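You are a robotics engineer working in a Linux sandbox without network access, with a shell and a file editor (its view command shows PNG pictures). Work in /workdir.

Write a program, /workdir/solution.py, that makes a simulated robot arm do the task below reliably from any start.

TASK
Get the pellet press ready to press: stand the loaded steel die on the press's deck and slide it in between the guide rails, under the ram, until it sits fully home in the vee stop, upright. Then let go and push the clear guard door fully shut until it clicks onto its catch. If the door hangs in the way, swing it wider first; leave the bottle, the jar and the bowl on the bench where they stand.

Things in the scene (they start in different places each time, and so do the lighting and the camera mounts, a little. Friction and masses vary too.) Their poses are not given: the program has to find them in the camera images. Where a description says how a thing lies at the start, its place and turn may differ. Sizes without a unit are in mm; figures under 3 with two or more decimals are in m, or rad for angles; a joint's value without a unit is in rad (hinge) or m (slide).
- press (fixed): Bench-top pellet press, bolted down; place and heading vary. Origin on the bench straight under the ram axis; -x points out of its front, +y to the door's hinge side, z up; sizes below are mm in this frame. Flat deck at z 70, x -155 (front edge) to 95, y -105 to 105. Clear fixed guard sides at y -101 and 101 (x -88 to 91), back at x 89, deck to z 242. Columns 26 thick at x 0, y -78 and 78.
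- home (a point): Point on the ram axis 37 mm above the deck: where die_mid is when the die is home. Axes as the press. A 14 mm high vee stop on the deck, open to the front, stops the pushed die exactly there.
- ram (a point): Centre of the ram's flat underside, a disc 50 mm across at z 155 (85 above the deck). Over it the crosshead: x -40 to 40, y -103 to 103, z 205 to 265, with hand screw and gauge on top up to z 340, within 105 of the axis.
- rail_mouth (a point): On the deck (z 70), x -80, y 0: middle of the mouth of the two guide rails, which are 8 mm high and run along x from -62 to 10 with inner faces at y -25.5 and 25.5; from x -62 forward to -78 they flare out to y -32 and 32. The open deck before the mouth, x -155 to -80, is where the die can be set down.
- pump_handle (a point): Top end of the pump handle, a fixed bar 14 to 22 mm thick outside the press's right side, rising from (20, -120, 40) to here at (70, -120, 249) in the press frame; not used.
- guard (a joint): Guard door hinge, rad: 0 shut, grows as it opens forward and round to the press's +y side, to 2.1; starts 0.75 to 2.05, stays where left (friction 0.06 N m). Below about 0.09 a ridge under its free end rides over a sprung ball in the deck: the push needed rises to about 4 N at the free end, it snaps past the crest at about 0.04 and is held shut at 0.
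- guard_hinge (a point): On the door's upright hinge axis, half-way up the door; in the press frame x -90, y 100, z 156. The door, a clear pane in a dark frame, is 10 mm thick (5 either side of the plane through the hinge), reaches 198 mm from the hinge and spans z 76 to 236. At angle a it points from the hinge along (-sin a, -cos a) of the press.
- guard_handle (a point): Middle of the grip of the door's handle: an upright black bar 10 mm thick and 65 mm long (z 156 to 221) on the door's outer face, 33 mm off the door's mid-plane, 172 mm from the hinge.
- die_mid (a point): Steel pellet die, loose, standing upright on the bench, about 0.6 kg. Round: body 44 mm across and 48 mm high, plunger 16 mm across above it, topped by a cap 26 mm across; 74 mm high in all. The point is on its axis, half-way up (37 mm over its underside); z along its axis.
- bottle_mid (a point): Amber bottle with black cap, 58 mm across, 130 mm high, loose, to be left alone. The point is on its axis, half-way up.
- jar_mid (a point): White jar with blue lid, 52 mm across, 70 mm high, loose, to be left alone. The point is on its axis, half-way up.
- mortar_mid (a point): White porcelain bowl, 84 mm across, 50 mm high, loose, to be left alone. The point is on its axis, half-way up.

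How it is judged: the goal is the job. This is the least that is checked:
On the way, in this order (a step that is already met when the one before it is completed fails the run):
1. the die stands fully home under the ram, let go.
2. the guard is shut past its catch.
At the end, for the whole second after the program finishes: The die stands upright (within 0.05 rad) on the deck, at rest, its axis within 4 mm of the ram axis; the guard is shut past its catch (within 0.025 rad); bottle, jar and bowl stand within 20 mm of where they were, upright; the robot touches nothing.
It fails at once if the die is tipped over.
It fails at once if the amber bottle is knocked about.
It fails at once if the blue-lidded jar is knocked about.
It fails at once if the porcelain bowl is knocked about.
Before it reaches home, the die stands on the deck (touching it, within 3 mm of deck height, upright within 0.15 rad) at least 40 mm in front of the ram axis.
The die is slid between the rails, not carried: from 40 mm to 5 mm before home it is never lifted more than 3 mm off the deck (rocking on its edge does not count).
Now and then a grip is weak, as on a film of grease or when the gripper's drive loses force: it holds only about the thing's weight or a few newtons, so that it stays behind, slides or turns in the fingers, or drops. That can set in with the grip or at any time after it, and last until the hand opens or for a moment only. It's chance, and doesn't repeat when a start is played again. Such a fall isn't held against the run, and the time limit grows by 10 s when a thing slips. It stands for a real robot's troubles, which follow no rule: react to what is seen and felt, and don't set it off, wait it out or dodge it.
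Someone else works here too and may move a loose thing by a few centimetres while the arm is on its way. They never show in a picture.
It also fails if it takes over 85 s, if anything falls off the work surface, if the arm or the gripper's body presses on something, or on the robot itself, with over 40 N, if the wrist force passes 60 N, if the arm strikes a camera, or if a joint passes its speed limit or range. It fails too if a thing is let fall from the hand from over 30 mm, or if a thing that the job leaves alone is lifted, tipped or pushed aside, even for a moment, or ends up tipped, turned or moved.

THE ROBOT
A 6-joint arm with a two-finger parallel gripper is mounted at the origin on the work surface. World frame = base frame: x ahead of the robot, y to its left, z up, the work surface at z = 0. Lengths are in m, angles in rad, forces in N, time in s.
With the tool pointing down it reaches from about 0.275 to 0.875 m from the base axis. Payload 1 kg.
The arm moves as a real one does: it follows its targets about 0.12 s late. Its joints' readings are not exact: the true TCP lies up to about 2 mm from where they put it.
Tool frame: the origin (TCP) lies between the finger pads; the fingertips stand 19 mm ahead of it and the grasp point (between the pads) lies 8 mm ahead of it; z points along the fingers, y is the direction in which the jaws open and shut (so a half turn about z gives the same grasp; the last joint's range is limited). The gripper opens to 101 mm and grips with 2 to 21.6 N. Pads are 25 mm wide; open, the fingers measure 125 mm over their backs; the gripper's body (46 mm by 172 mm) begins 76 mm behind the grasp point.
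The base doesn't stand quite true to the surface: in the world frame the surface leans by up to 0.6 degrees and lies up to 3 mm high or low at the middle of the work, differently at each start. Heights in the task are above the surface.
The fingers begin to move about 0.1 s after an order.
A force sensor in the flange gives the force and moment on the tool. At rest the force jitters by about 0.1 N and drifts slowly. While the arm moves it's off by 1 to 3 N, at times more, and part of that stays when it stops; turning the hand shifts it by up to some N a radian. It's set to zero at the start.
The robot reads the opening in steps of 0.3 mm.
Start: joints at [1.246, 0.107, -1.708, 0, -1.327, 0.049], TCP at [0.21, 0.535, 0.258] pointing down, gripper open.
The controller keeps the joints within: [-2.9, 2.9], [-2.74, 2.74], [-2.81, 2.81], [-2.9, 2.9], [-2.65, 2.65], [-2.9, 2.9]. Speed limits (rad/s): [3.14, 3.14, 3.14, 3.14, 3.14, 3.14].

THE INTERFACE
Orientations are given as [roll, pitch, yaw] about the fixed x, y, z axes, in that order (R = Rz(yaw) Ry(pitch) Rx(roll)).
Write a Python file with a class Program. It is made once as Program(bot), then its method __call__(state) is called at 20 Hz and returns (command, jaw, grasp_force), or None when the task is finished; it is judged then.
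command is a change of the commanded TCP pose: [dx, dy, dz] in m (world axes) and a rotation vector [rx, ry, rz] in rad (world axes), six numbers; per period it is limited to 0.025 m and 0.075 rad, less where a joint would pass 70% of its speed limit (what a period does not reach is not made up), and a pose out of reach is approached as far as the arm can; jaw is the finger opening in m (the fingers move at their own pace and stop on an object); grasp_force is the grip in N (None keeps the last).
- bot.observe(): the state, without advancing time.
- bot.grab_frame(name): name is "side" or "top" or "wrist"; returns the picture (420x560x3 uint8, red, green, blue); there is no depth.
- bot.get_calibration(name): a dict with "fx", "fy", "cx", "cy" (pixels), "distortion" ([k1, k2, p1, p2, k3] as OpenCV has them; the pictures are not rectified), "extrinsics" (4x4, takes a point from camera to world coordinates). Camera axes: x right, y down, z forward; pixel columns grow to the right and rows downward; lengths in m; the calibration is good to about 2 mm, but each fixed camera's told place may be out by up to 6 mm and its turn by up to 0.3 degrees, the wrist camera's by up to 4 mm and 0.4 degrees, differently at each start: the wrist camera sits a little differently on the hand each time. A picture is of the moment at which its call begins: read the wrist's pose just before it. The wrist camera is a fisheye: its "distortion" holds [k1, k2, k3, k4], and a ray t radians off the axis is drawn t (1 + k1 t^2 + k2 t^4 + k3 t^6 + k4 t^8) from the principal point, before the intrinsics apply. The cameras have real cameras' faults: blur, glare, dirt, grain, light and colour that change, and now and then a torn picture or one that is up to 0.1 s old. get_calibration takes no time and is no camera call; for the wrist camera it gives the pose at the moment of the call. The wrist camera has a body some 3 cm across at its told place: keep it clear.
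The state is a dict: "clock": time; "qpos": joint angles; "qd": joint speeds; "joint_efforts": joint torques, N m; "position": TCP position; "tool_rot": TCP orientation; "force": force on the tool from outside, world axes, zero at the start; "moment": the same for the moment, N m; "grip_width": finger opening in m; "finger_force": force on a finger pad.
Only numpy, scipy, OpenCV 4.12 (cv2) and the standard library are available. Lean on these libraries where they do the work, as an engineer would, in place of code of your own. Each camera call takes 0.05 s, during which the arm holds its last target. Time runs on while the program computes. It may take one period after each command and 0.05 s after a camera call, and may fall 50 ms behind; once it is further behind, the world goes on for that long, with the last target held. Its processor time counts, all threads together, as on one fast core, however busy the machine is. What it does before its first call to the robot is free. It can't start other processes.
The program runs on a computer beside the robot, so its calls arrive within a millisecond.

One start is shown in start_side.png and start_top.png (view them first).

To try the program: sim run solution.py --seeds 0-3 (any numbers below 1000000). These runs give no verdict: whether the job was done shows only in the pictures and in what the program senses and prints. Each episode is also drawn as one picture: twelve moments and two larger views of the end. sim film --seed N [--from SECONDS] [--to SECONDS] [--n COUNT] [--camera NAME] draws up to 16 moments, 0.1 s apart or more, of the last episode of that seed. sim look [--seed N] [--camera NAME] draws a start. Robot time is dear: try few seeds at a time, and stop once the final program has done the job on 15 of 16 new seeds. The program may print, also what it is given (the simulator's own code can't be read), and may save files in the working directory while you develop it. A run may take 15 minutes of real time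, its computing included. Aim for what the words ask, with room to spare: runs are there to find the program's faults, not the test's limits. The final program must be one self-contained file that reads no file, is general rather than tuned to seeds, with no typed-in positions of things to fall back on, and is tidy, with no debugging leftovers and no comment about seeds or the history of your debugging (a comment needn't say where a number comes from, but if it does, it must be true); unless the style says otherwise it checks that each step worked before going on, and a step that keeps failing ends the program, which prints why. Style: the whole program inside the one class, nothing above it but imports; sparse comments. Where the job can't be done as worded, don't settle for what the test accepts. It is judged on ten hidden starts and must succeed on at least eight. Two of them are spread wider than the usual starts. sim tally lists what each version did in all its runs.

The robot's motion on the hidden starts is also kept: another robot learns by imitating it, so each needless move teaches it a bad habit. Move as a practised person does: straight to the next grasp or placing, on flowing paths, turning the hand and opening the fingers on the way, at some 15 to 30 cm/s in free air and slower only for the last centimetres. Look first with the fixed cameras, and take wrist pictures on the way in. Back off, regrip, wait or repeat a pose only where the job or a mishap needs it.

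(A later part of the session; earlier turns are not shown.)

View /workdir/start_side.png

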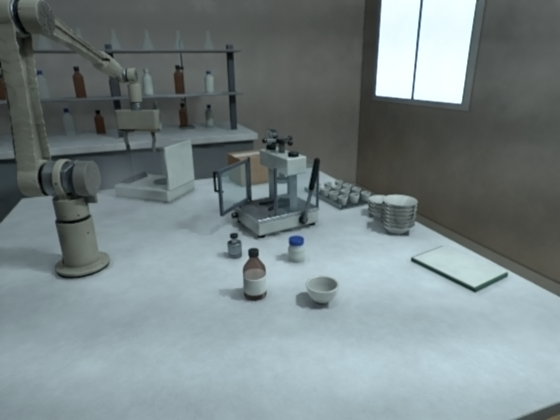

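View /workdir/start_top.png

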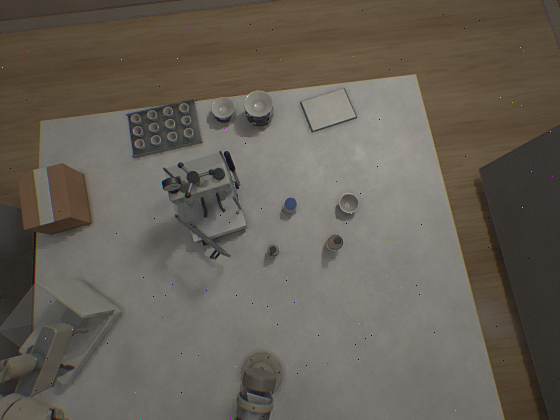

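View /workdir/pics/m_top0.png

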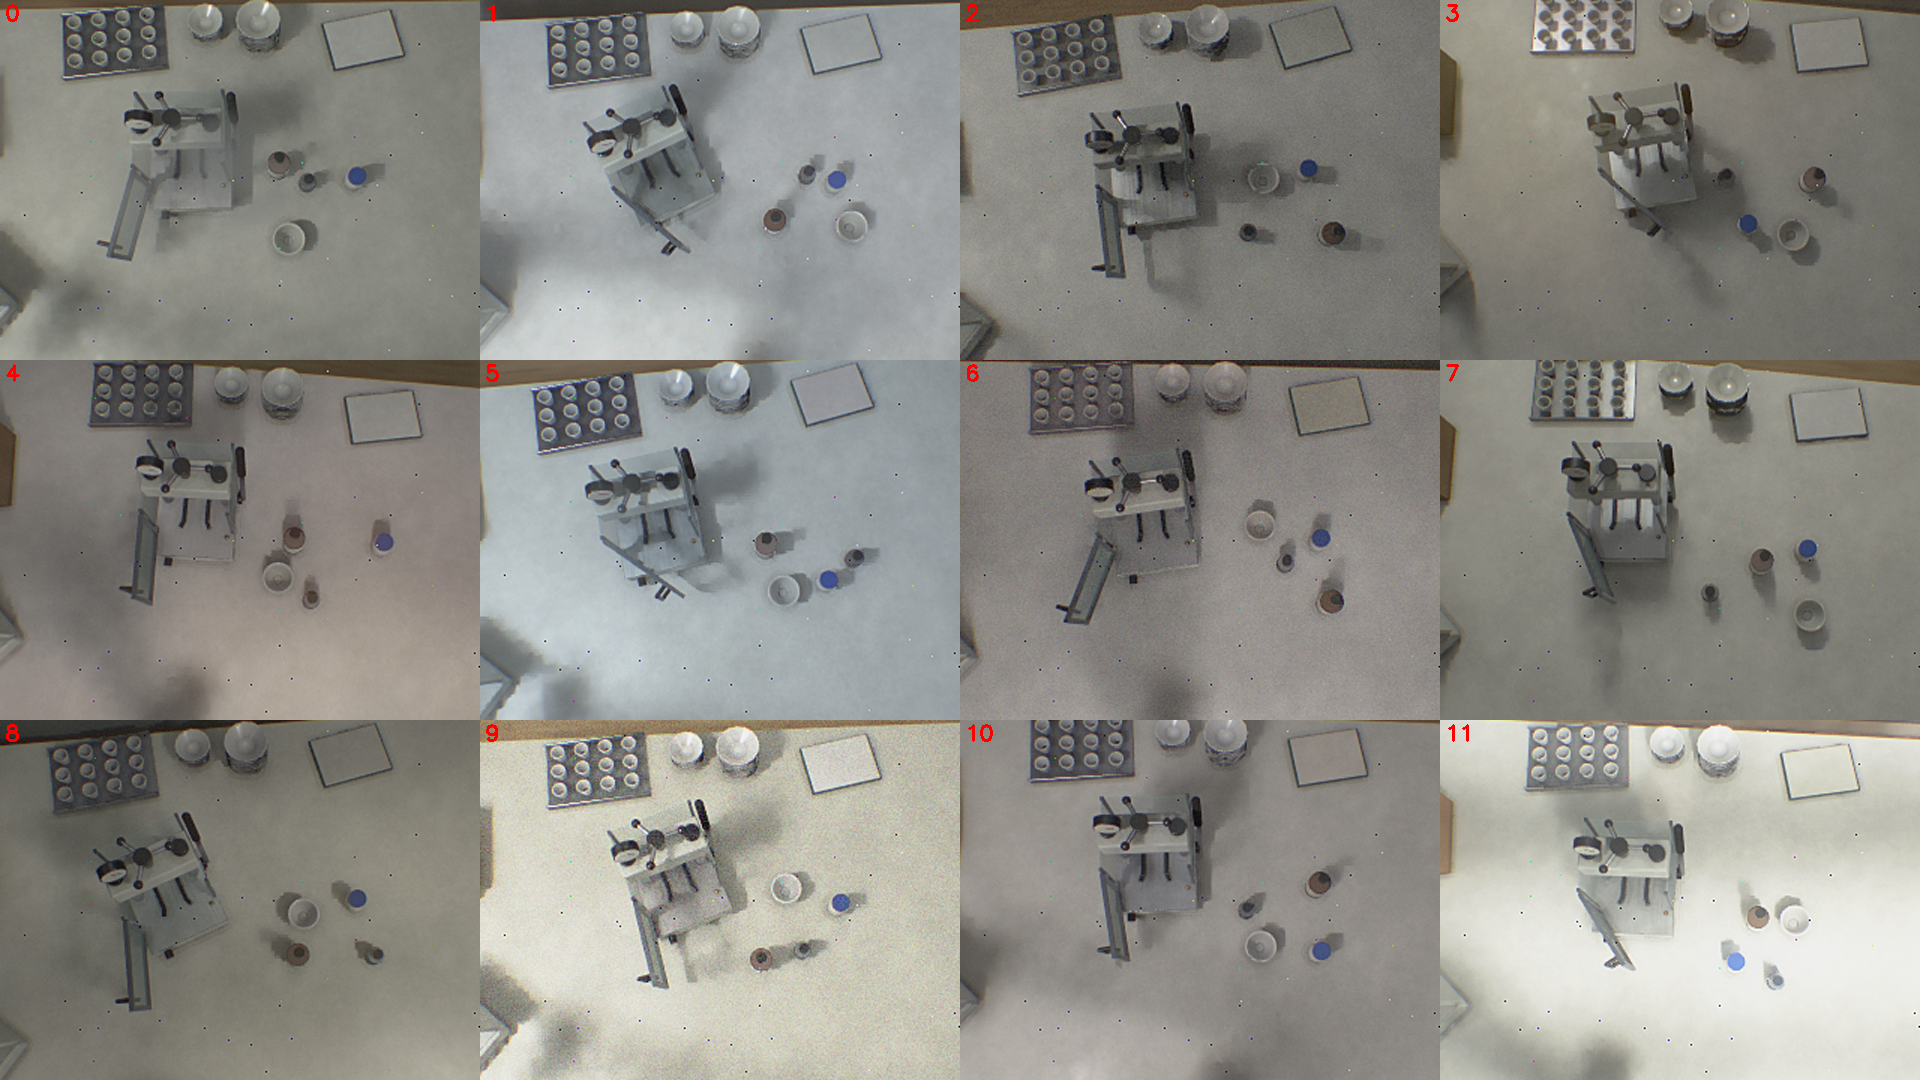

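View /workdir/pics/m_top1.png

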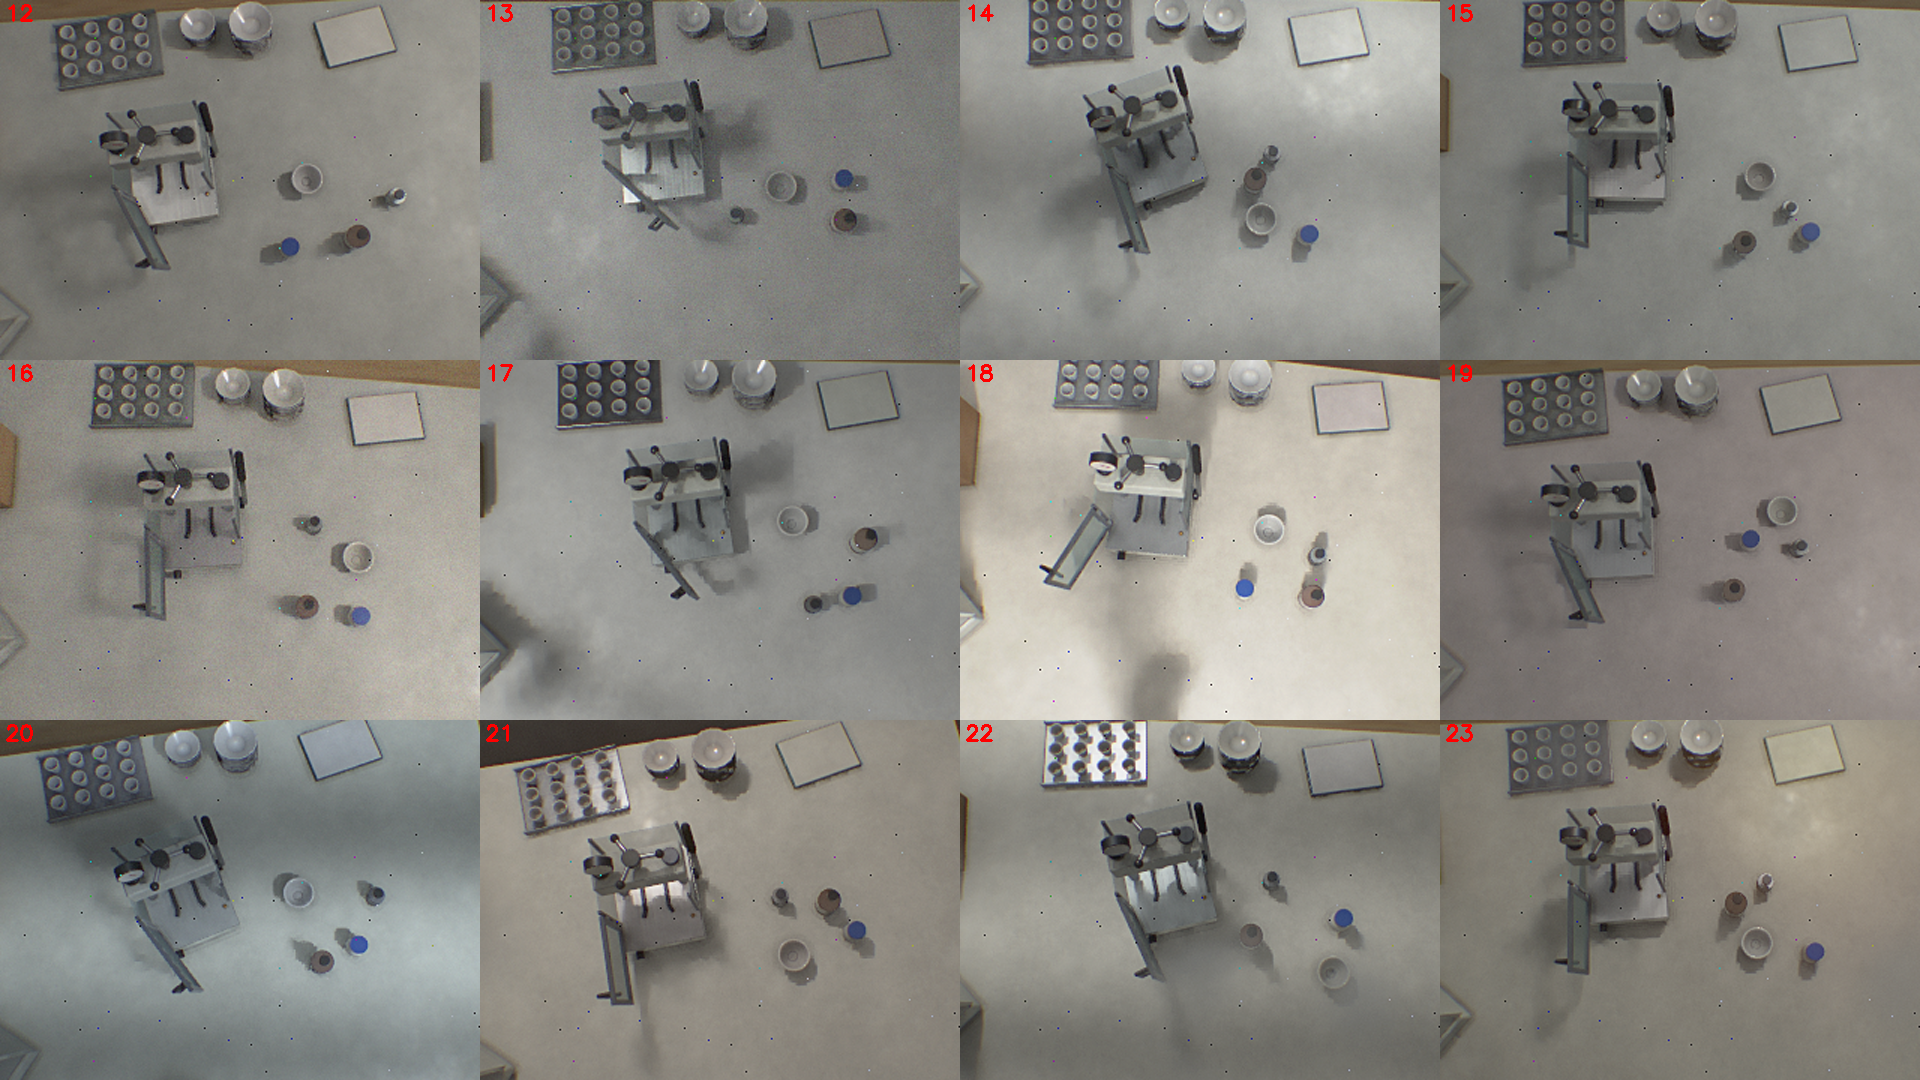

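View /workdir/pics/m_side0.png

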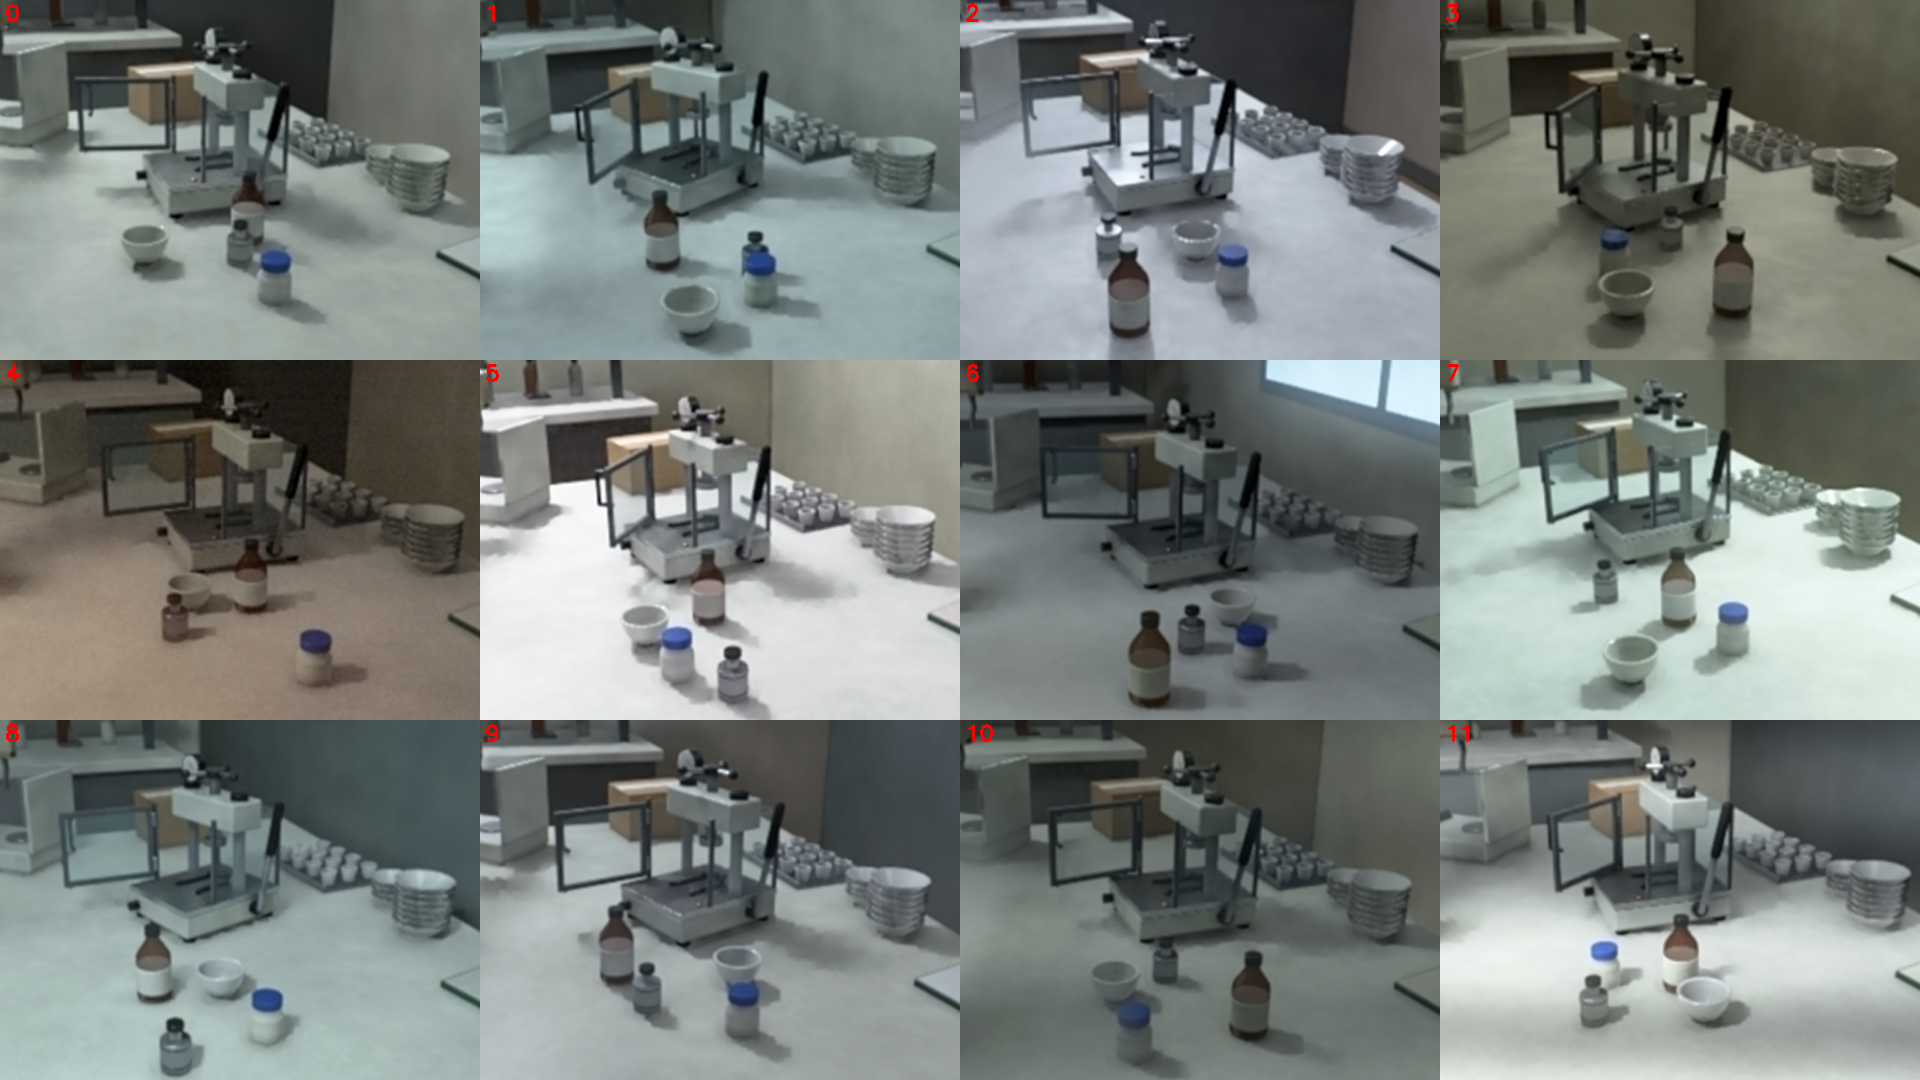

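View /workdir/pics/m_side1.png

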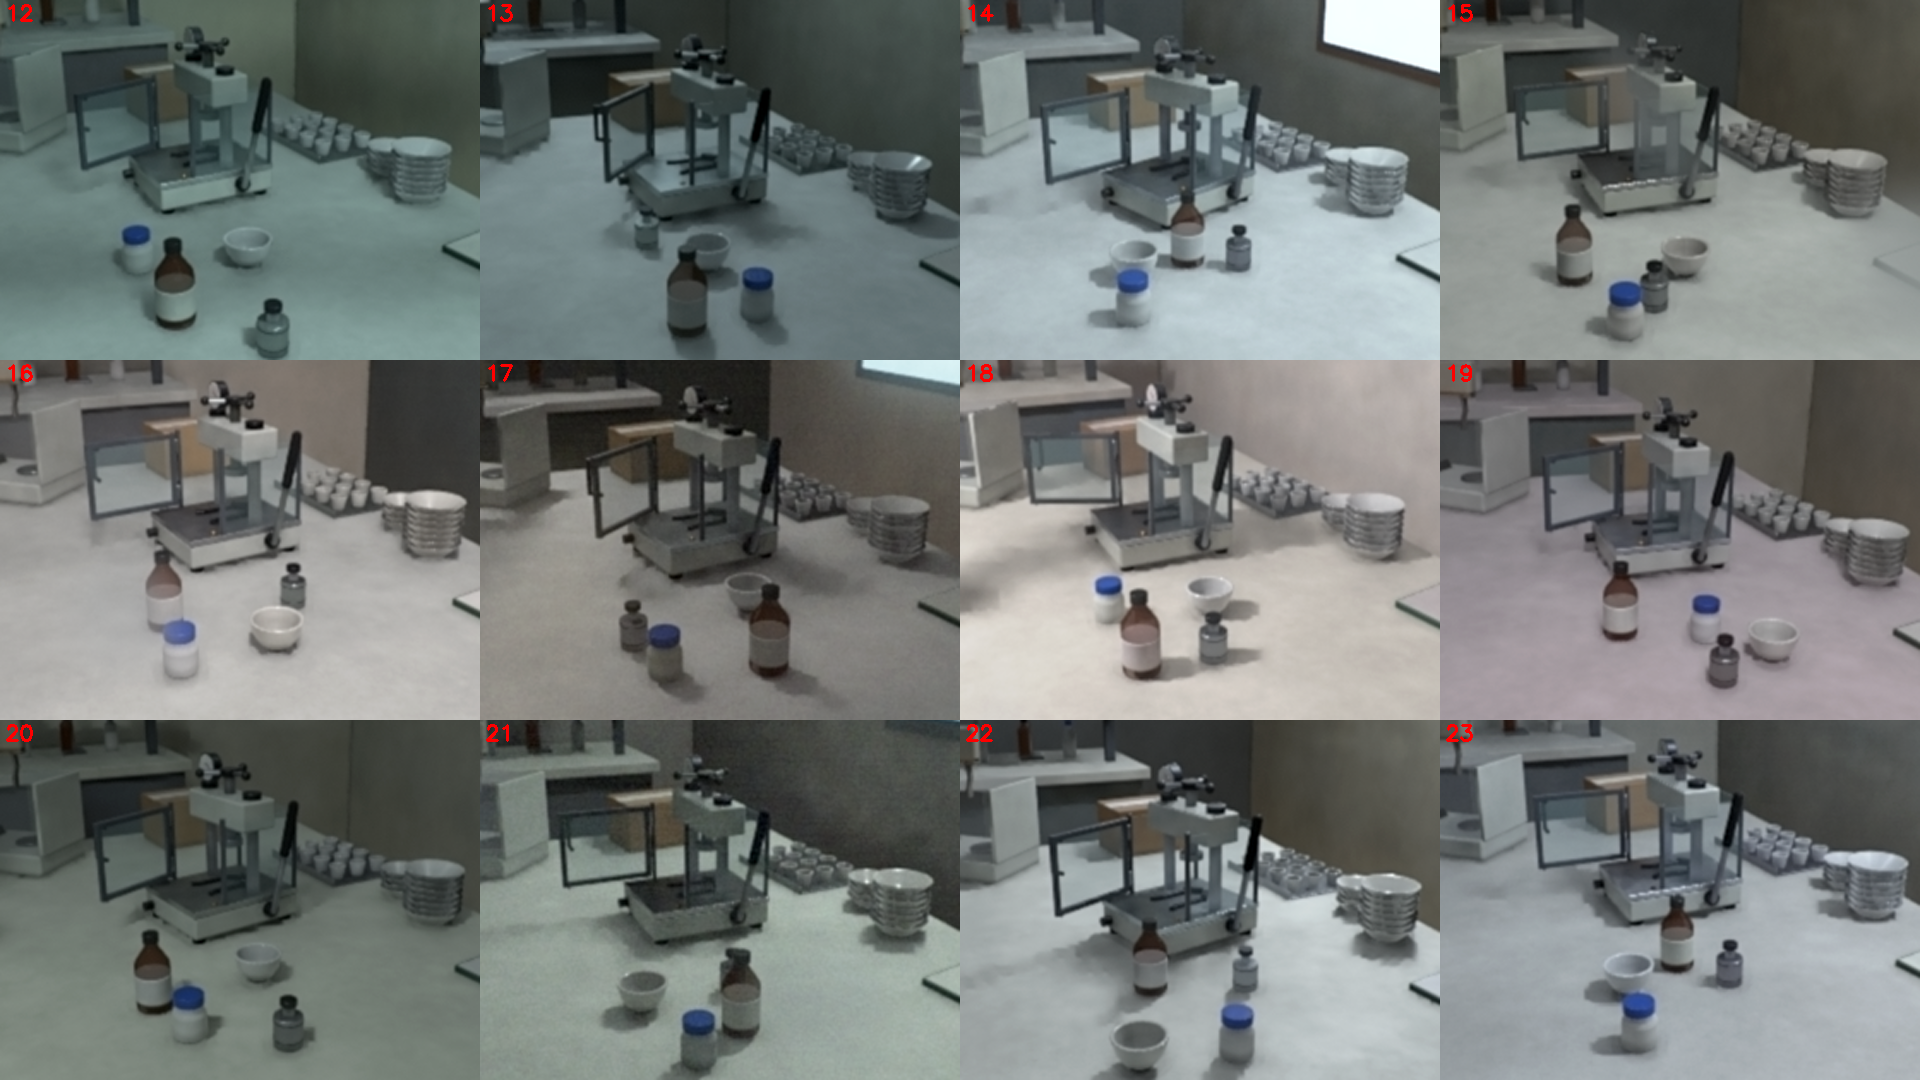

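```bash
cd /workdir; cat > dev/geo.py <<'E'
import numpy as np,cv2,pickle
from scipy.spatial.transform import Rotation as Rot
def proj(cal,P):
    T=np.asarray(cal['extrinsics']); p=(np.asarray(P,float)-T[:3,3])@T[:3,:3]
    d=np.asarray(cal['distortion'])
    x,y=p[...,0]/p[...,2],p[...,1]/p[...,2]; r2=x*x+y*y
    if len(d)==4:
        r=np.hypot(p[...,0],p[...,1])+1e-12; t=np.arctan2(r,p[...,2]); s=t*(1+d[0]*t**2+d[1]*t**4)/r; x,y=p[...,0]*s,p[...,1]*s
    else:
        s=1+d[0]*r2+d[1]*r2**2+d[4]*r2**3
        x,y=x*s+2*d[2]*x*y+d[3]*(r2+2*x*x),y*s+d[2]*(r2+2*y*y)+2*d[3]*x*y
    return np.stack([cal['fx']*x+cal['cx'],cal['fy']*y+cal['cy']],-1)
def ray(cal,uv):
    K=np.array([[cal['fx'],0,cal['cx']],[0,cal['fy'],cal['cy']],[0,0,1]]);d=np.asarray(cal['distortion'],float)
    u=np.asarray(uv,float).reshape(-1,1,2)
    n=(cv2.fisheye.undistortPoints(u,K,d) if len(d)==4 else cv2.undistortPoints(u,K,d)).reshape(-1,2)
    T=np.asarray(cal['extrinsics']); v=np.c_[n,np.ones(len(n))]@T[:3,:3].T
    return T[:3,3],v/np.linalg.norm(v,axis=1,keepdims=True)
def back(cal,uv,z):
    o,v=ray(cal,uv); return o+v*((z-o[2])/v[:,2:3])
def load(s): return pickle.load(open(f'/workdir/data/s{s}.pkl','rb'))
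E
cat > dev/z.py <<'E'
import sys; sys.path.insert(0,'dev')
from geo import *
d=load(16)
a=cv2.resize(np.mean(d['top'],0).astype('u1')[130:280,170:360,::-1],None,fx=6,fy=6,interpolation=cv2.INTER_CUBIC)
b=cv2.resize(np.mean(d['side'],0).astype('u1')[125:275,195:335,::-1],None,fx=6,fy=6,interpolation=cv2.INTER_CUBIC)
cv2.imwrite('pics/z.png',np.hstack([a,b]))
E
python3 dev/z.py
```

View /workdir/pics/z.png

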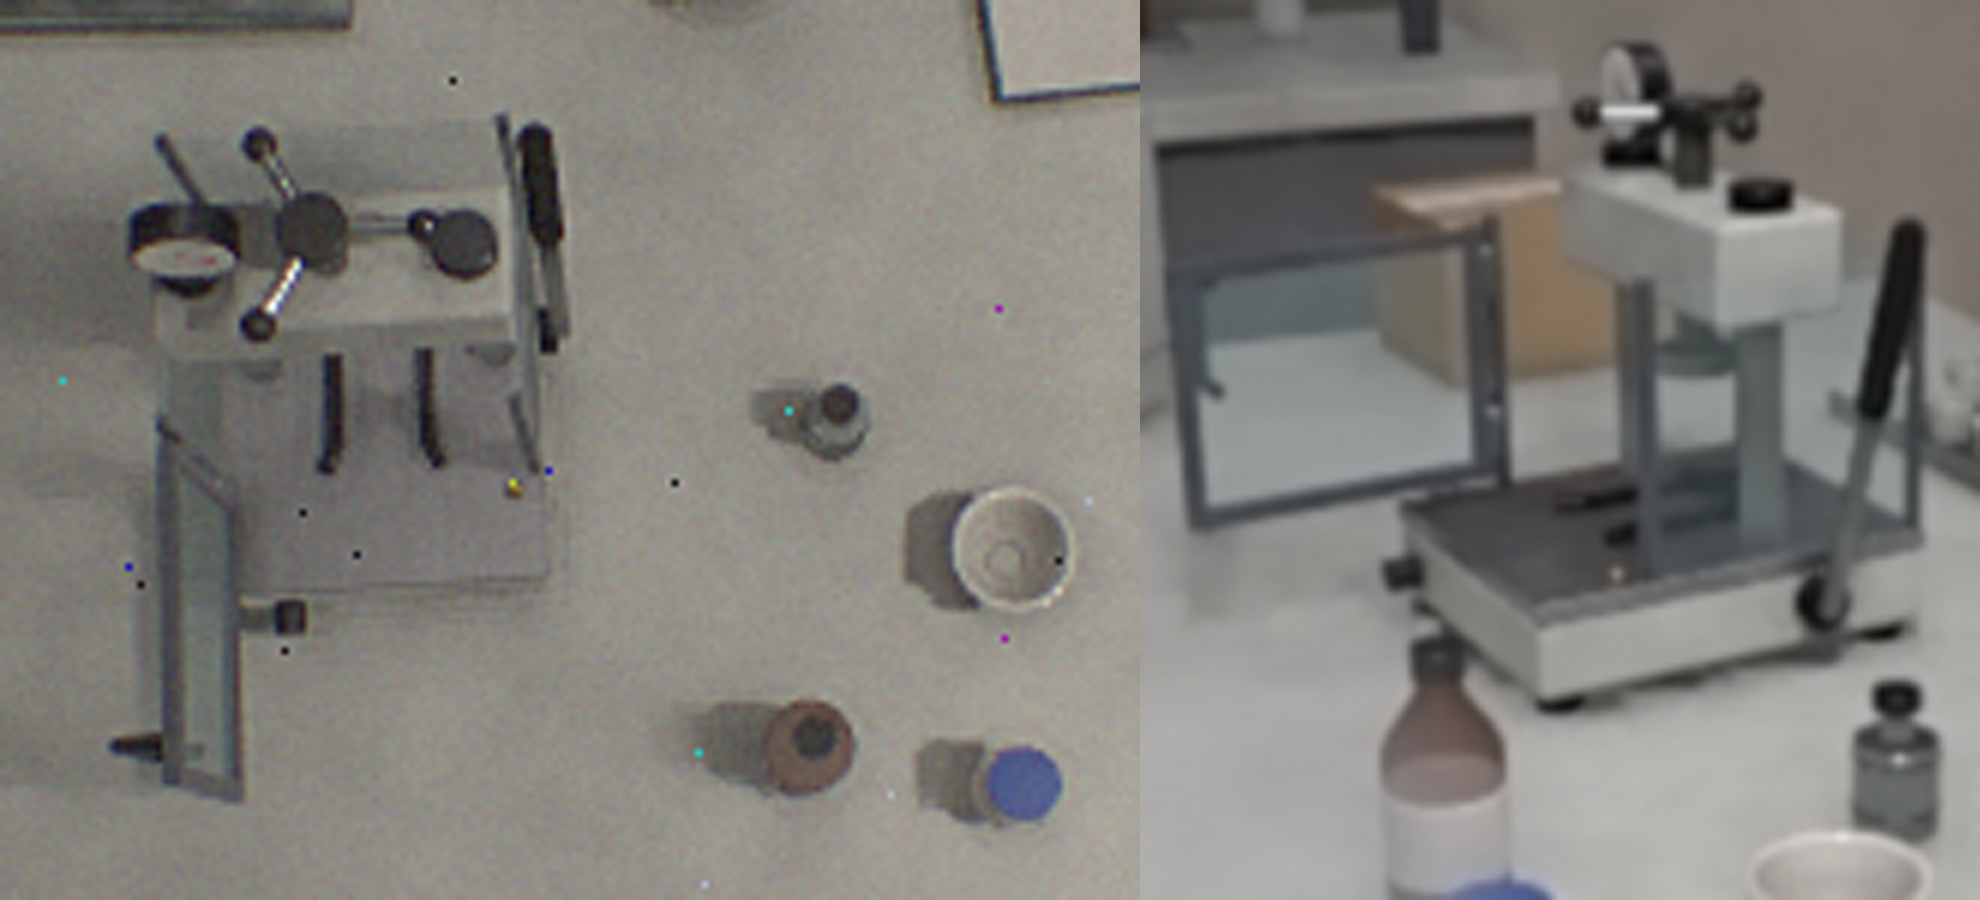

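```bash
cd /workdir; cat > dev/tri.py <<'E'
import sys; sys.path.insert(0,'dev')
from geo import *
np.set_printoptions(precision=1,suppress=True)
d=load(16)
tp=lambda x,y:(170+(x+.5)/6-.5,130+(y+.5)/6-.5)
sp=lambda x,y:(195+(x-1140+.5)/6-.5,125+(y+.5)/6-.5)
def tri(a,b):
    o1,v1=ray(d['top_cal'],tp(*a));o2,v2=ray(d['side_cal'],sp(*b));v1=v1[0];v2=v2[0]
    t=np.linalg.lstsq(np.c_[v1,-v2],o2-o1,rcond=None)[0]
    return (o1+t[0]*v1)*1e3,(o2+t[1]*v2)*1e3
B=lambda x,y,z:back(d['top_cal'],tp(x,y),z)[0]*1e3
for n,a,b in [('hub',(312,228),(1692,100)),('nut',(465,243),(1760,186)),('pumptop',(535,135),(1910,230)),('pumplow',(547,240),(1872,412)),('pivot',(547,332),(1820,603)),('valve',(290,617),(1400,573)),('ball',(513,487),(1617,573)),('corner',(548,575),(1540,605)),('k1',(258,325),(1587,112)),('k2',(259,145),(1745,98)),('k3',(423,225),(1743,123)),('gauge',(185,235),(1637,85)),('die',(840,402),(1897,690)),('doortop',(170,785),(1165,265)),('doorbot',(243,800),(1193,528))]:
    print(n,*tri(a,b))
print(B(327,467,.078),B(437,462,.078),B(334,360,.078),B(424,355,.078),B(240,592,.07),B(548,575,.07))
E
python3 dev/tri.py
```

```text
hub [674.9  70.1 318.2] [675.5  70.  318.4]
nut [686.4  -8.1 281.9] [687.1  -8.4 282.1]
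pumptop [764.6 -37.6 257.1] [764.  -37.4 256.9]
pumplow [736.9 -41.5 155.6] [740.3 -42.6 156.8]
pivot [710.3 -37.6  44.4] [711.5 -38.   44.7]
valve [501.  111.9  39. ] [499.2 112.2  38.8]
ball [593.8 -29.4  76.2] [593.4 -29.3  76.2]
corner [538.3 -58.   74.9] [540.9 -58.5  75.3]
k1 [619.8  93.2 312. ] [619.7  93.2 311.9]
k2 [722.8 107.3 311.2] [721.7 107.7 310.9]
k3 [683.6  11.3 313.5] [684.6  11.  313.8]
gauge [664.9 138.1 318.2] [664.5 138.3 318. ]
die [ 669.3 -237.6   78.8] [ 670.3 -237.9   79.1]
doortop [376.6 123.3 238.1] [376.9 123.3 238.1]
doorbot [378.1 116.9  81.8] [378.8 116.8  81.8]
[595.8  92.8  78. ] [605.6  21.7  78. ] [668.4  97.7  78. ] [677.1  38.8  78. ] [510.1 139.8  70. ] [539.1 -57.6  70. ]
```

```bash
cd /workdir; cat > dev/ex1.py <<'E'
import numpy as np, pickle
from scipy.spatial.transform import Rotation as Rot
def ori(t,a):
    t=np.radians(t)
    z=np.array([np.sin(t)*np.cos(a),np.sin(t)*np.sin(a),-np.cos(t)]);x=np.array([np.cos(t)*np.cos(a),np.cos(t)*np.sin(a),np.sin(t)])
    return Rot.from_matrix(np.c_[x,np.cross(z,x),z])
class Program:
    def __init__(s,bot):
        s.b=bot; s.g=s.run(); s.log=[]; s.pics=[]; s.jaw=.1
    def __call__(s,st):
        s.s=st
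        if not s.log: s.p=st['position'].copy(); s.R=Rot.from_euler('xyz',st['tool_rot'])
        s.log.append((st,s.p.copy(),s.R.as_matrix()))
        c=next(s.g,None)
        if c is None: pickle.dump((s.log,s.pics),open('/workdir/data/ex1.pkl','wb'))
        return c
    def go(s,p,R,T,pic=True):
        p=np.array(p);p0,R0=s.p,s.R;rv=(R*R0.inv()).as_rotvec();n=int(T*20)
        for i in range(1,n+1):
            u=i/n;u=u*u*(3-2*u);q=p0+u*(p-p0);Q=Rot.from_rotvec(u*rv)*R0
            c=np.r_[q-s.p,(Q*s.R.inv()).as_rotvec()];s.p,s.R=q,Q
            yield c,s.jaw,20
        if pic:
            for i in range(8): yield np.zeros(6),s.jaw,20
            s.pics.append((s.s,s.b.get_calibration('wrist'),s.b.grab_frame('wrist'),s.b.grab_frame('side')))
            print(s.s['position'].round(4),s.p.round(4),s.s['qpos'].round(2),s.s['force'].round(1),s.s['grip_width'])
    def run(s):
        h=.135;P=lambda x,y,z:np.array([.68+np.cos(h)*x-np.sin(h)*y,.07+np.sin(h)*x+np.cos(h)*y,z])
        yield from s.go([.3,.35,.31],ori(0,.7),1.2,False)
        s.jaw=0
        yield from s.go([.42,.1,.31],ori(15,.2),1.5)
        s.jaw=.07
        yield from s.go([.52,-.17,.22],ori(35,-.2),1.5)
        yield from s.go([.61,-.225,.13],ori(35,-.2),1.)
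        yield from s.go([.52,-.17,.22],ori(35,-.2),1.,False)
        yield from s.go(P(-.2,-.04,.2),ori(35,h),1.2)
        yield from s.go(P(-.125,-.02,.125),ori(35,h),1.)
        s.jaw=.015
        yield from s.go(P(-.14,-.02,.10),ori(55,h),1.)
E
sim run dev/ex1.py --seeds 16; python3 -c "
import pickle,cv2,numpy as np
l,p=pickle.load(open('data/ex1.pkl','rb'))
cv2.imwrite('pics/z.png',np.vstack([np.hstack([x[2] for x in p[i*3:i*3+3]]) for i in range(2)]+[np.hstack([x[3] for x in p[3:6]])])[...,::-1])"
```

View /workdir/pics/z.png

```text
seed 16: ran (13.7 s)
  peaks (forces smoothed over 0.04 s; joint_speed as a share of its limit): {'wrist_N': 0.83, 'joint_speed': 0.7}; upsets: ['die was moved 20 mm at 4.5 s']
  printed:
    [0.4203 0.1001 0.3102] [0.42 0.1  0.31] [ 0.32 -0.48 -2.13 -0.04 -1.22  0.13] [-2.4  2.  -0.8] 0.000326
    [ 0.5205 -0.1699  0.2199] [ 0.52 -0.17  0.22] [-0.29 -0.3  -2.25  0.09 -0.59 -0.15] [-2.2  2.2 -2. ] 0.07009
    [ 0.611  -0.2249  0.1303] [ 0.61  -0.225  0.13 ] [-0.35  0.1  -2.06  0.22 -0.38 -0.32] [-2.4  2.2 -1.9] 0.07009
    [0.4879 0.0034 0.2005] [0.4872 0.0034 0.2   ] [ 0.03 -0.46 -2.4   0.1  -0.6  -0.17] [-1.5  1.7 -1.1] 0.07009
    [0.5596 0.0333 0.1252] [0.5588 0.0334 0.125 ] [ 0.1  -0.12 -2.3   0.05 -0.35 -0.07] [-1.8  1.7 -1.4] 0.07009
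    [0.5471 0.0308 0.1058] [0.544  0.0313 0.1   ] [ 0.   -0.15 -2.41  1.26 -0.11 -1.35] [-1.   2.1 -1.8] 0.014996
seed 16 drawn, picture: /workdir/pics/film_27_16.png
1 run
```

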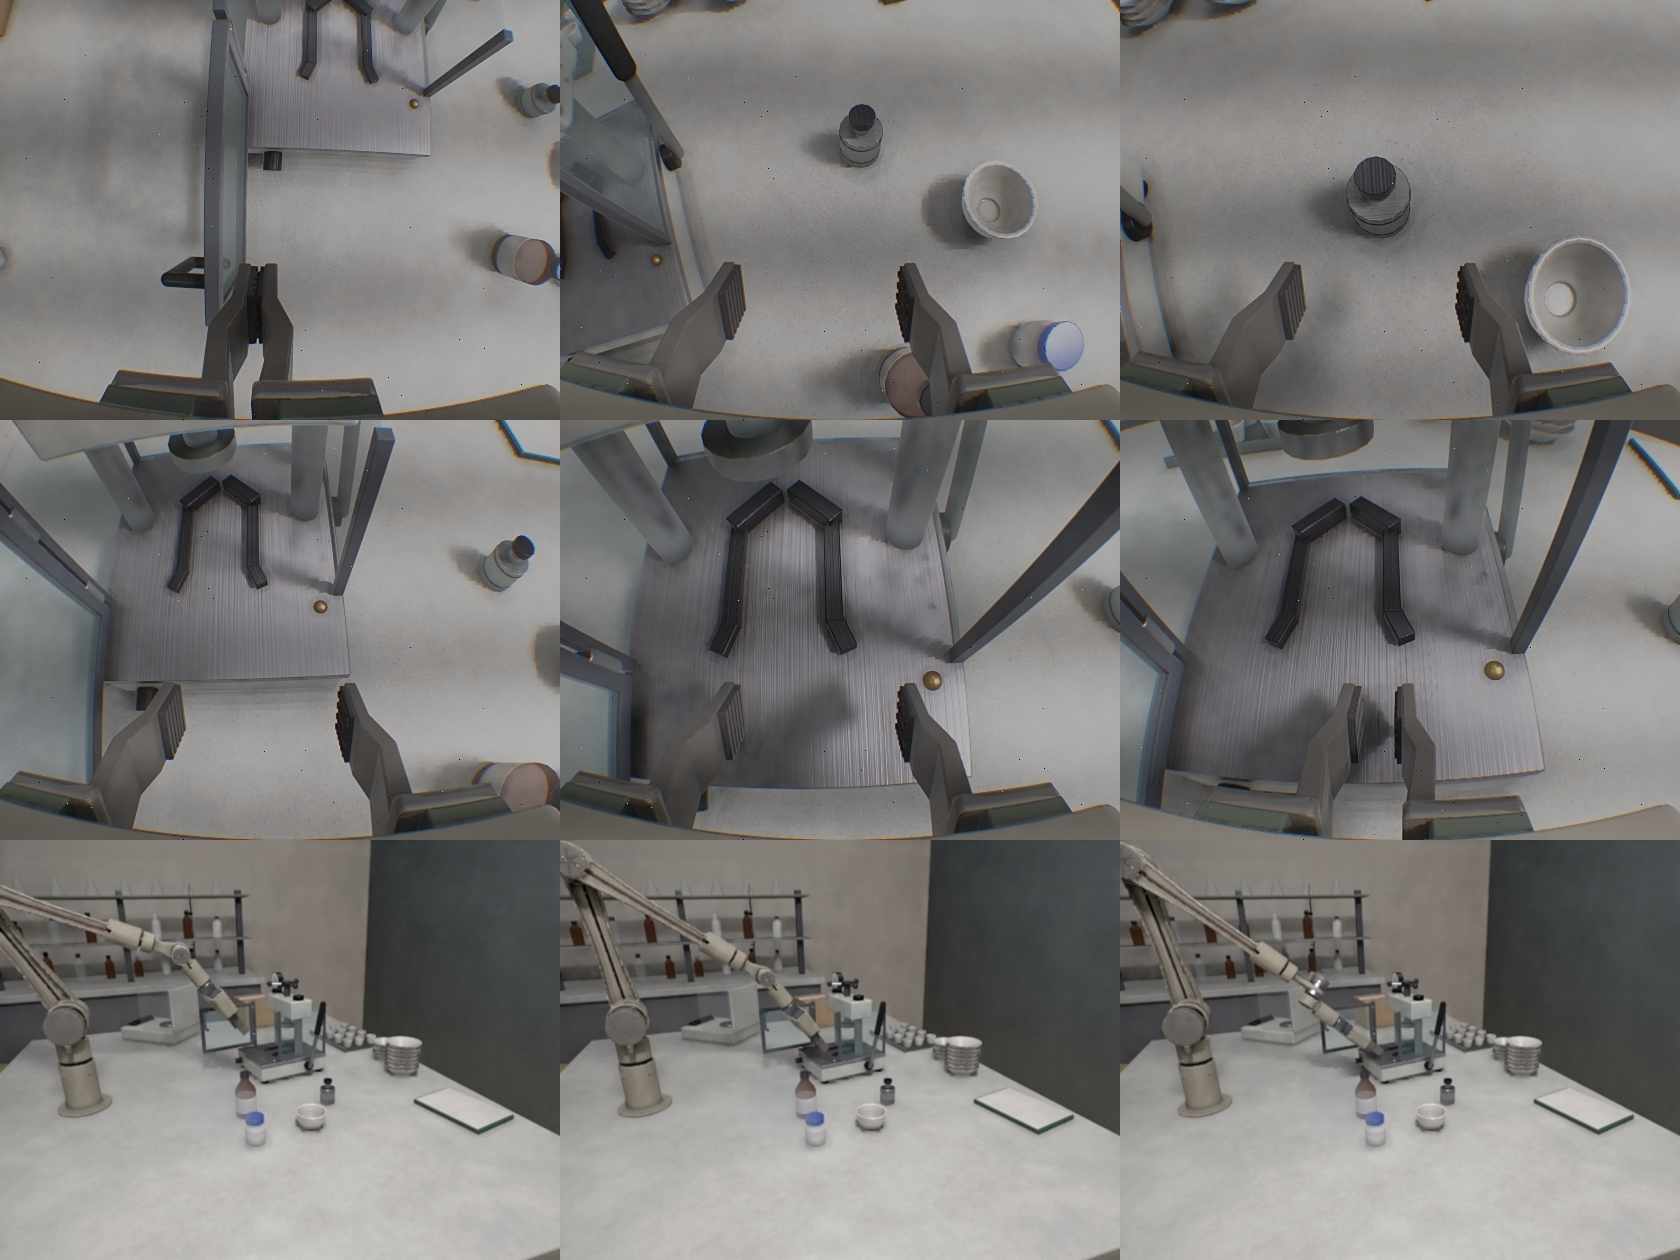

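```bash
cd /workdir; cat > dev/kin.py <<'E'
import sys; sys.path.insert(0,'dev')
from geo import *
from scipy.optimize import least_squares
np.set_printoptions(precision=4,suppress=True,linewidth=150)
l,p=pickle.load(open('data/ex1.pkl','rb'))
Q=np.array([x[0]['qpos'] for x in l]);P=np.array([x[0]['position'] for x in l]);R=Rot.from_euler('xyz',[x[0]['tool_rot'] for x in l])
import itertools
for sg in itertools.product([1,-1],repeat=5):
    q=Q*np.r_[1,sg]
    r=Rot.from_euler('z',q[:,0])*Rot.from_euler('y',q[:,1]+q[:,2])*Rot.from_euler('z',q[:,3])*Rot.from_euler('y',q[:,4])*Rot.from_euler('z',q[:,5])
    e=r.inv()*R
    if (e*e[0].inv()).magnitude().max()<.03:
        print(sg,e[0].as_matrix())
        r1=Rot.from_euler('z',q[:,0]);r2=r1*Rot.from_euler('y',q[:,1]);r3=r2*Rot.from_euler('y',q[:,2])
        A=np.concatenate([r1.as_matrix(),r2.as_matrix()[:,:,[0,2]],r3.as_matrix()[:,:,[0,2]],R.as_matrix()],2).reshape(-1,10)
        x=np.linalg.lstsq(A,P.ravel(),rcond=None)[0];print(x,np.abs(A@x-P.ravel()).max())
for st,cal,_,_ in p[:3]:
    T=np.eye(4);T[:3,:3]=Rot.from_euler('xyz',st['tool_rot']).as_matrix();T[:3,3]=st['position'];print(np.linalg.inv(T)@cal['extrinsics'])
for s in range(5):
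    d=load(s);st=d['state'];T=np.eye(4);T[:3,:3]=Rot.from_euler('xyz',st['tool_rot']).as_matrix();T[:3,3]=st['position'];M=np.linalg.inv(T)@d['wrist_cal']['extrinsics'];print(M[:3,3],Rot.from_matrix(M[:3,:3]).as_euler('xyz',degrees=True))
C=np.array([x[1] for x in l]);t=np.array([x[0]['clock'] for x in l])
for i in list(range(0,12))+list(range(55,100,2)): print(round(t[i],2),C[i],P[i]-C[i],l[i][0]['force'],l[i][0]['grip_width'])
E
python3 dev/kin.py
```

View /workdir/pics/film_27_16.png

```text
(1, -1, 1, -1, 1) [[-1. -0.  0.]
 [ 0. -1.  0.]
 [ 0.  0.  1.]]
[-0.0315  0.0062  0.2296 -0.0157  0.3935 -0.0279  0.5745  0.0204  0.0324  0.2528] 0.02734190467701188
[[-0.001  -0.9546 -0.2979  0.0802]
 [ 1.     -0.0008 -0.0006  0.0083]
 [ 0.0004 -0.2979  0.9546 -0.1277]
 [ 0.      0.      0.      1.    ]]
[[-0.001  -0.9546 -0.2979  0.0802]
 [ 1.     -0.0008 -0.0006  0.0083]
 [ 0.0004 -0.2979  0.9546 -0.1277]
 [ 0.      0.      0.      1.    ]]
[[-0.001  -0.9546 -0.2979  0.0802]
 [ 1.     -0.0008 -0.0006  0.0083]
 [ 0.0004 -0.2979  0.9546 -0.1277]
 [ 0.      0.      0.      1.    ]]
[ 0.0801  0.0082 -0.1272] [-17.3842  -0.0251  90.0578]
[ 0.08    0.0082 -0.1268] [-17.4212  -0.0287  90.0582]
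[ 0.0802  0.0082 -0.1272] [-17.3716  -0.027   90.0563]
[ 0.0802  0.0082 -0.1272] [-17.3714  -0.0258  90.0575]
[ 0.0801  0.0082 -0.1272] [-17.3844  -0.0258  90.057 ]
0.0 [0.2093 0.5353 0.2573] [0. 0. 0.] [0. 0. 0.] 0.100734
0.05 [0.2097 0.5344 0.2576] [-0.0006  0.001  -0.0002] [-0.2489 -0.2109 -0.1876] 0.100734
0.1 [0.2111 0.5316 0.2583] [-0.0019  0.0037 -0.0009] [-0.0278  0.255  -0.0568] 0.100734
0.15 [0.2132 0.5273 0.2596] [-0.0037  0.0076 -0.0018] [-0.2949  0.3061  0.1975] 0.100408
0.2 [0.216  0.5216 0.2612] [-0.0052  0.0113 -0.0024] [-0.1679  0.5177 -0.1843] 0.100082
0.25 [0.2195 0.5145 0.2632] [-0.0066  0.0144 -0.0031] [-0.5778  0.4751  0.0019] 0.100082
0.3 [0.2235 0.5063 0.2655] [-0.0078  0.0172 -0.0038] [-0.0926  0.7684 -0.1264] 0.100082
0.35 [0.2279 0.4972 0.2681] [-0.0089  0.0194 -0.0045] [-0.8786  0.7507  0.201 ] 0.100082
0.4 [0.2328 0.4873 0.271 ] [-0.0098  0.0213 -0.0051] [-0.5641  1.4251 -0.678 ] 0.100082
0.45 [0.238  0.4767 0.274 ] [-0.0105  0.023  -0.0054] [-0.6235  1.2359 -0.5337] 0.100082
0.5 [0.2434 0.4656 0.2771] [-0.0112  0.0244 -0.0056] [-1.3439  1.1203 -1.5706] 0.100082
0.55 [0.249  0.4542 0.2804] [-0.0116  0.0254 -0.0057] [-0.5531  0.3856 -0.7811] 0.100082
2.75 [0.42 0.1  0.31] [-0.0013  0.0013  0.0009] [-2.8601  1.2937 -0.7764] 0.000326
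2.85 [0.42 0.1  0.31] [-0.0002 -0.0001  0.0009] [-2.8012  1.376  -1.0843] 0.000326
2.95 [0.42 0.1  0.31] [ 0.0002 -0.      0.0007] [-2.0971  1.8601 -0.7543] 0.000326
3.05 [0.42 0.1  0.31] [0.0003 0.     0.0002] [-2.2423  1.9452 -0.9663] 0.000326
3.25 [0.4203 0.0991 0.3097] [0.     0.001  0.0001] [-2.6822  1.5431 -0.9132] 0.000326
3.35 [0.4228 0.0924 0.3075] [-0.0016  0.007   0.0025] [-2.9314  2.3375 -0.377 ] 0.003586
3.45 [0.4274 0.08   0.3033] [-0.0036  0.0137  0.0051] [-2.5437  2.1569  0.1435] 0.015974000000000002
3.55 [0.4338 0.0628 0.2976] [-0.0059  0.0191  0.0065] [-2.2356  2.0559 -0.5137] 0.029992
3.65 [0.4416 0.0417 0.2906] [-0.0077  0.0237  0.008 ] [-3.3377  1.3089 -0.8915] 0.044336
3.75 [0.4505 0.0177 0.2826] [-0.0091  0.0271  0.0092] [-2.7609  2.4401 -0.7674] 0.05868
3.85 [ 0.4601 -0.0082  0.2739] [-0.0101  0.0294  0.01  ] [-2.4871  1.3912  0.3285] 0.06846000000000001
3.95 [ 0.47  -0.035  0.265] [-0.0107  0.0307  0.0109] [-3.0193  1.6138 -0.4192] 0.069764
4.05 [ 0.4799 -0.0618  0.2561] [-0.011   0.0309  0.0107] [-3.7061  2.0982 -1.8992] 0.07009
4.15 [ 0.4895 -0.0877  0.2474] [-0.0109  0.03    0.0102] [-2.743   1.8349 -1.7642] 0.07009
4.25 [ 0.4984 -0.1117  0.2394] [-0.0103  0.0279  0.0093] [-3.6295  2.7679 -0.4595] 0.07009
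4.35 [ 0.5062 -0.1328  0.2324] [-0.0094  0.0247  0.0078] [-2.2018  2.8798 -1.3359] 0.07009
4.45 [ 0.5126 -0.15    0.2267] [-0.0082  0.0204  0.0059] [-2.2907  1.5702 -0.6715] 0.07009
4.55 [ 0.5172 -0.1624  0.2225] [-0.0074  0.0153  0.0023] [-1.5793  2.2479 -1.14  ] 0.07009
4.65 [ 0.5197 -0.1691  0.2203] [-0.0052  0.0087 -0.0004] [-2.656   1.8494 -1.8908] 0.07009
4.75 [ 0.52 -0.17  0.22] [-0.0023  0.0021 -0.0021] [-2.8741  2.5405 -1.9518] 0.07009
4.85 [ 0.52 -0.17  0.22] [-0.0006  0.0003 -0.0014] [-1.8995  2.0342 -1.8361] 0.07009
4.95 [ 0.52 -0.17  0.22] [0.0005 0.0001 0.    ] [-2.1105  1.7712 -1.0847] 0.07009
5.05 [ 0.52 -0.17  0.22] [ 0.0004  0.0001 -0.0001] [-2.3087  1.9469 -1.8209] 0.07009
```

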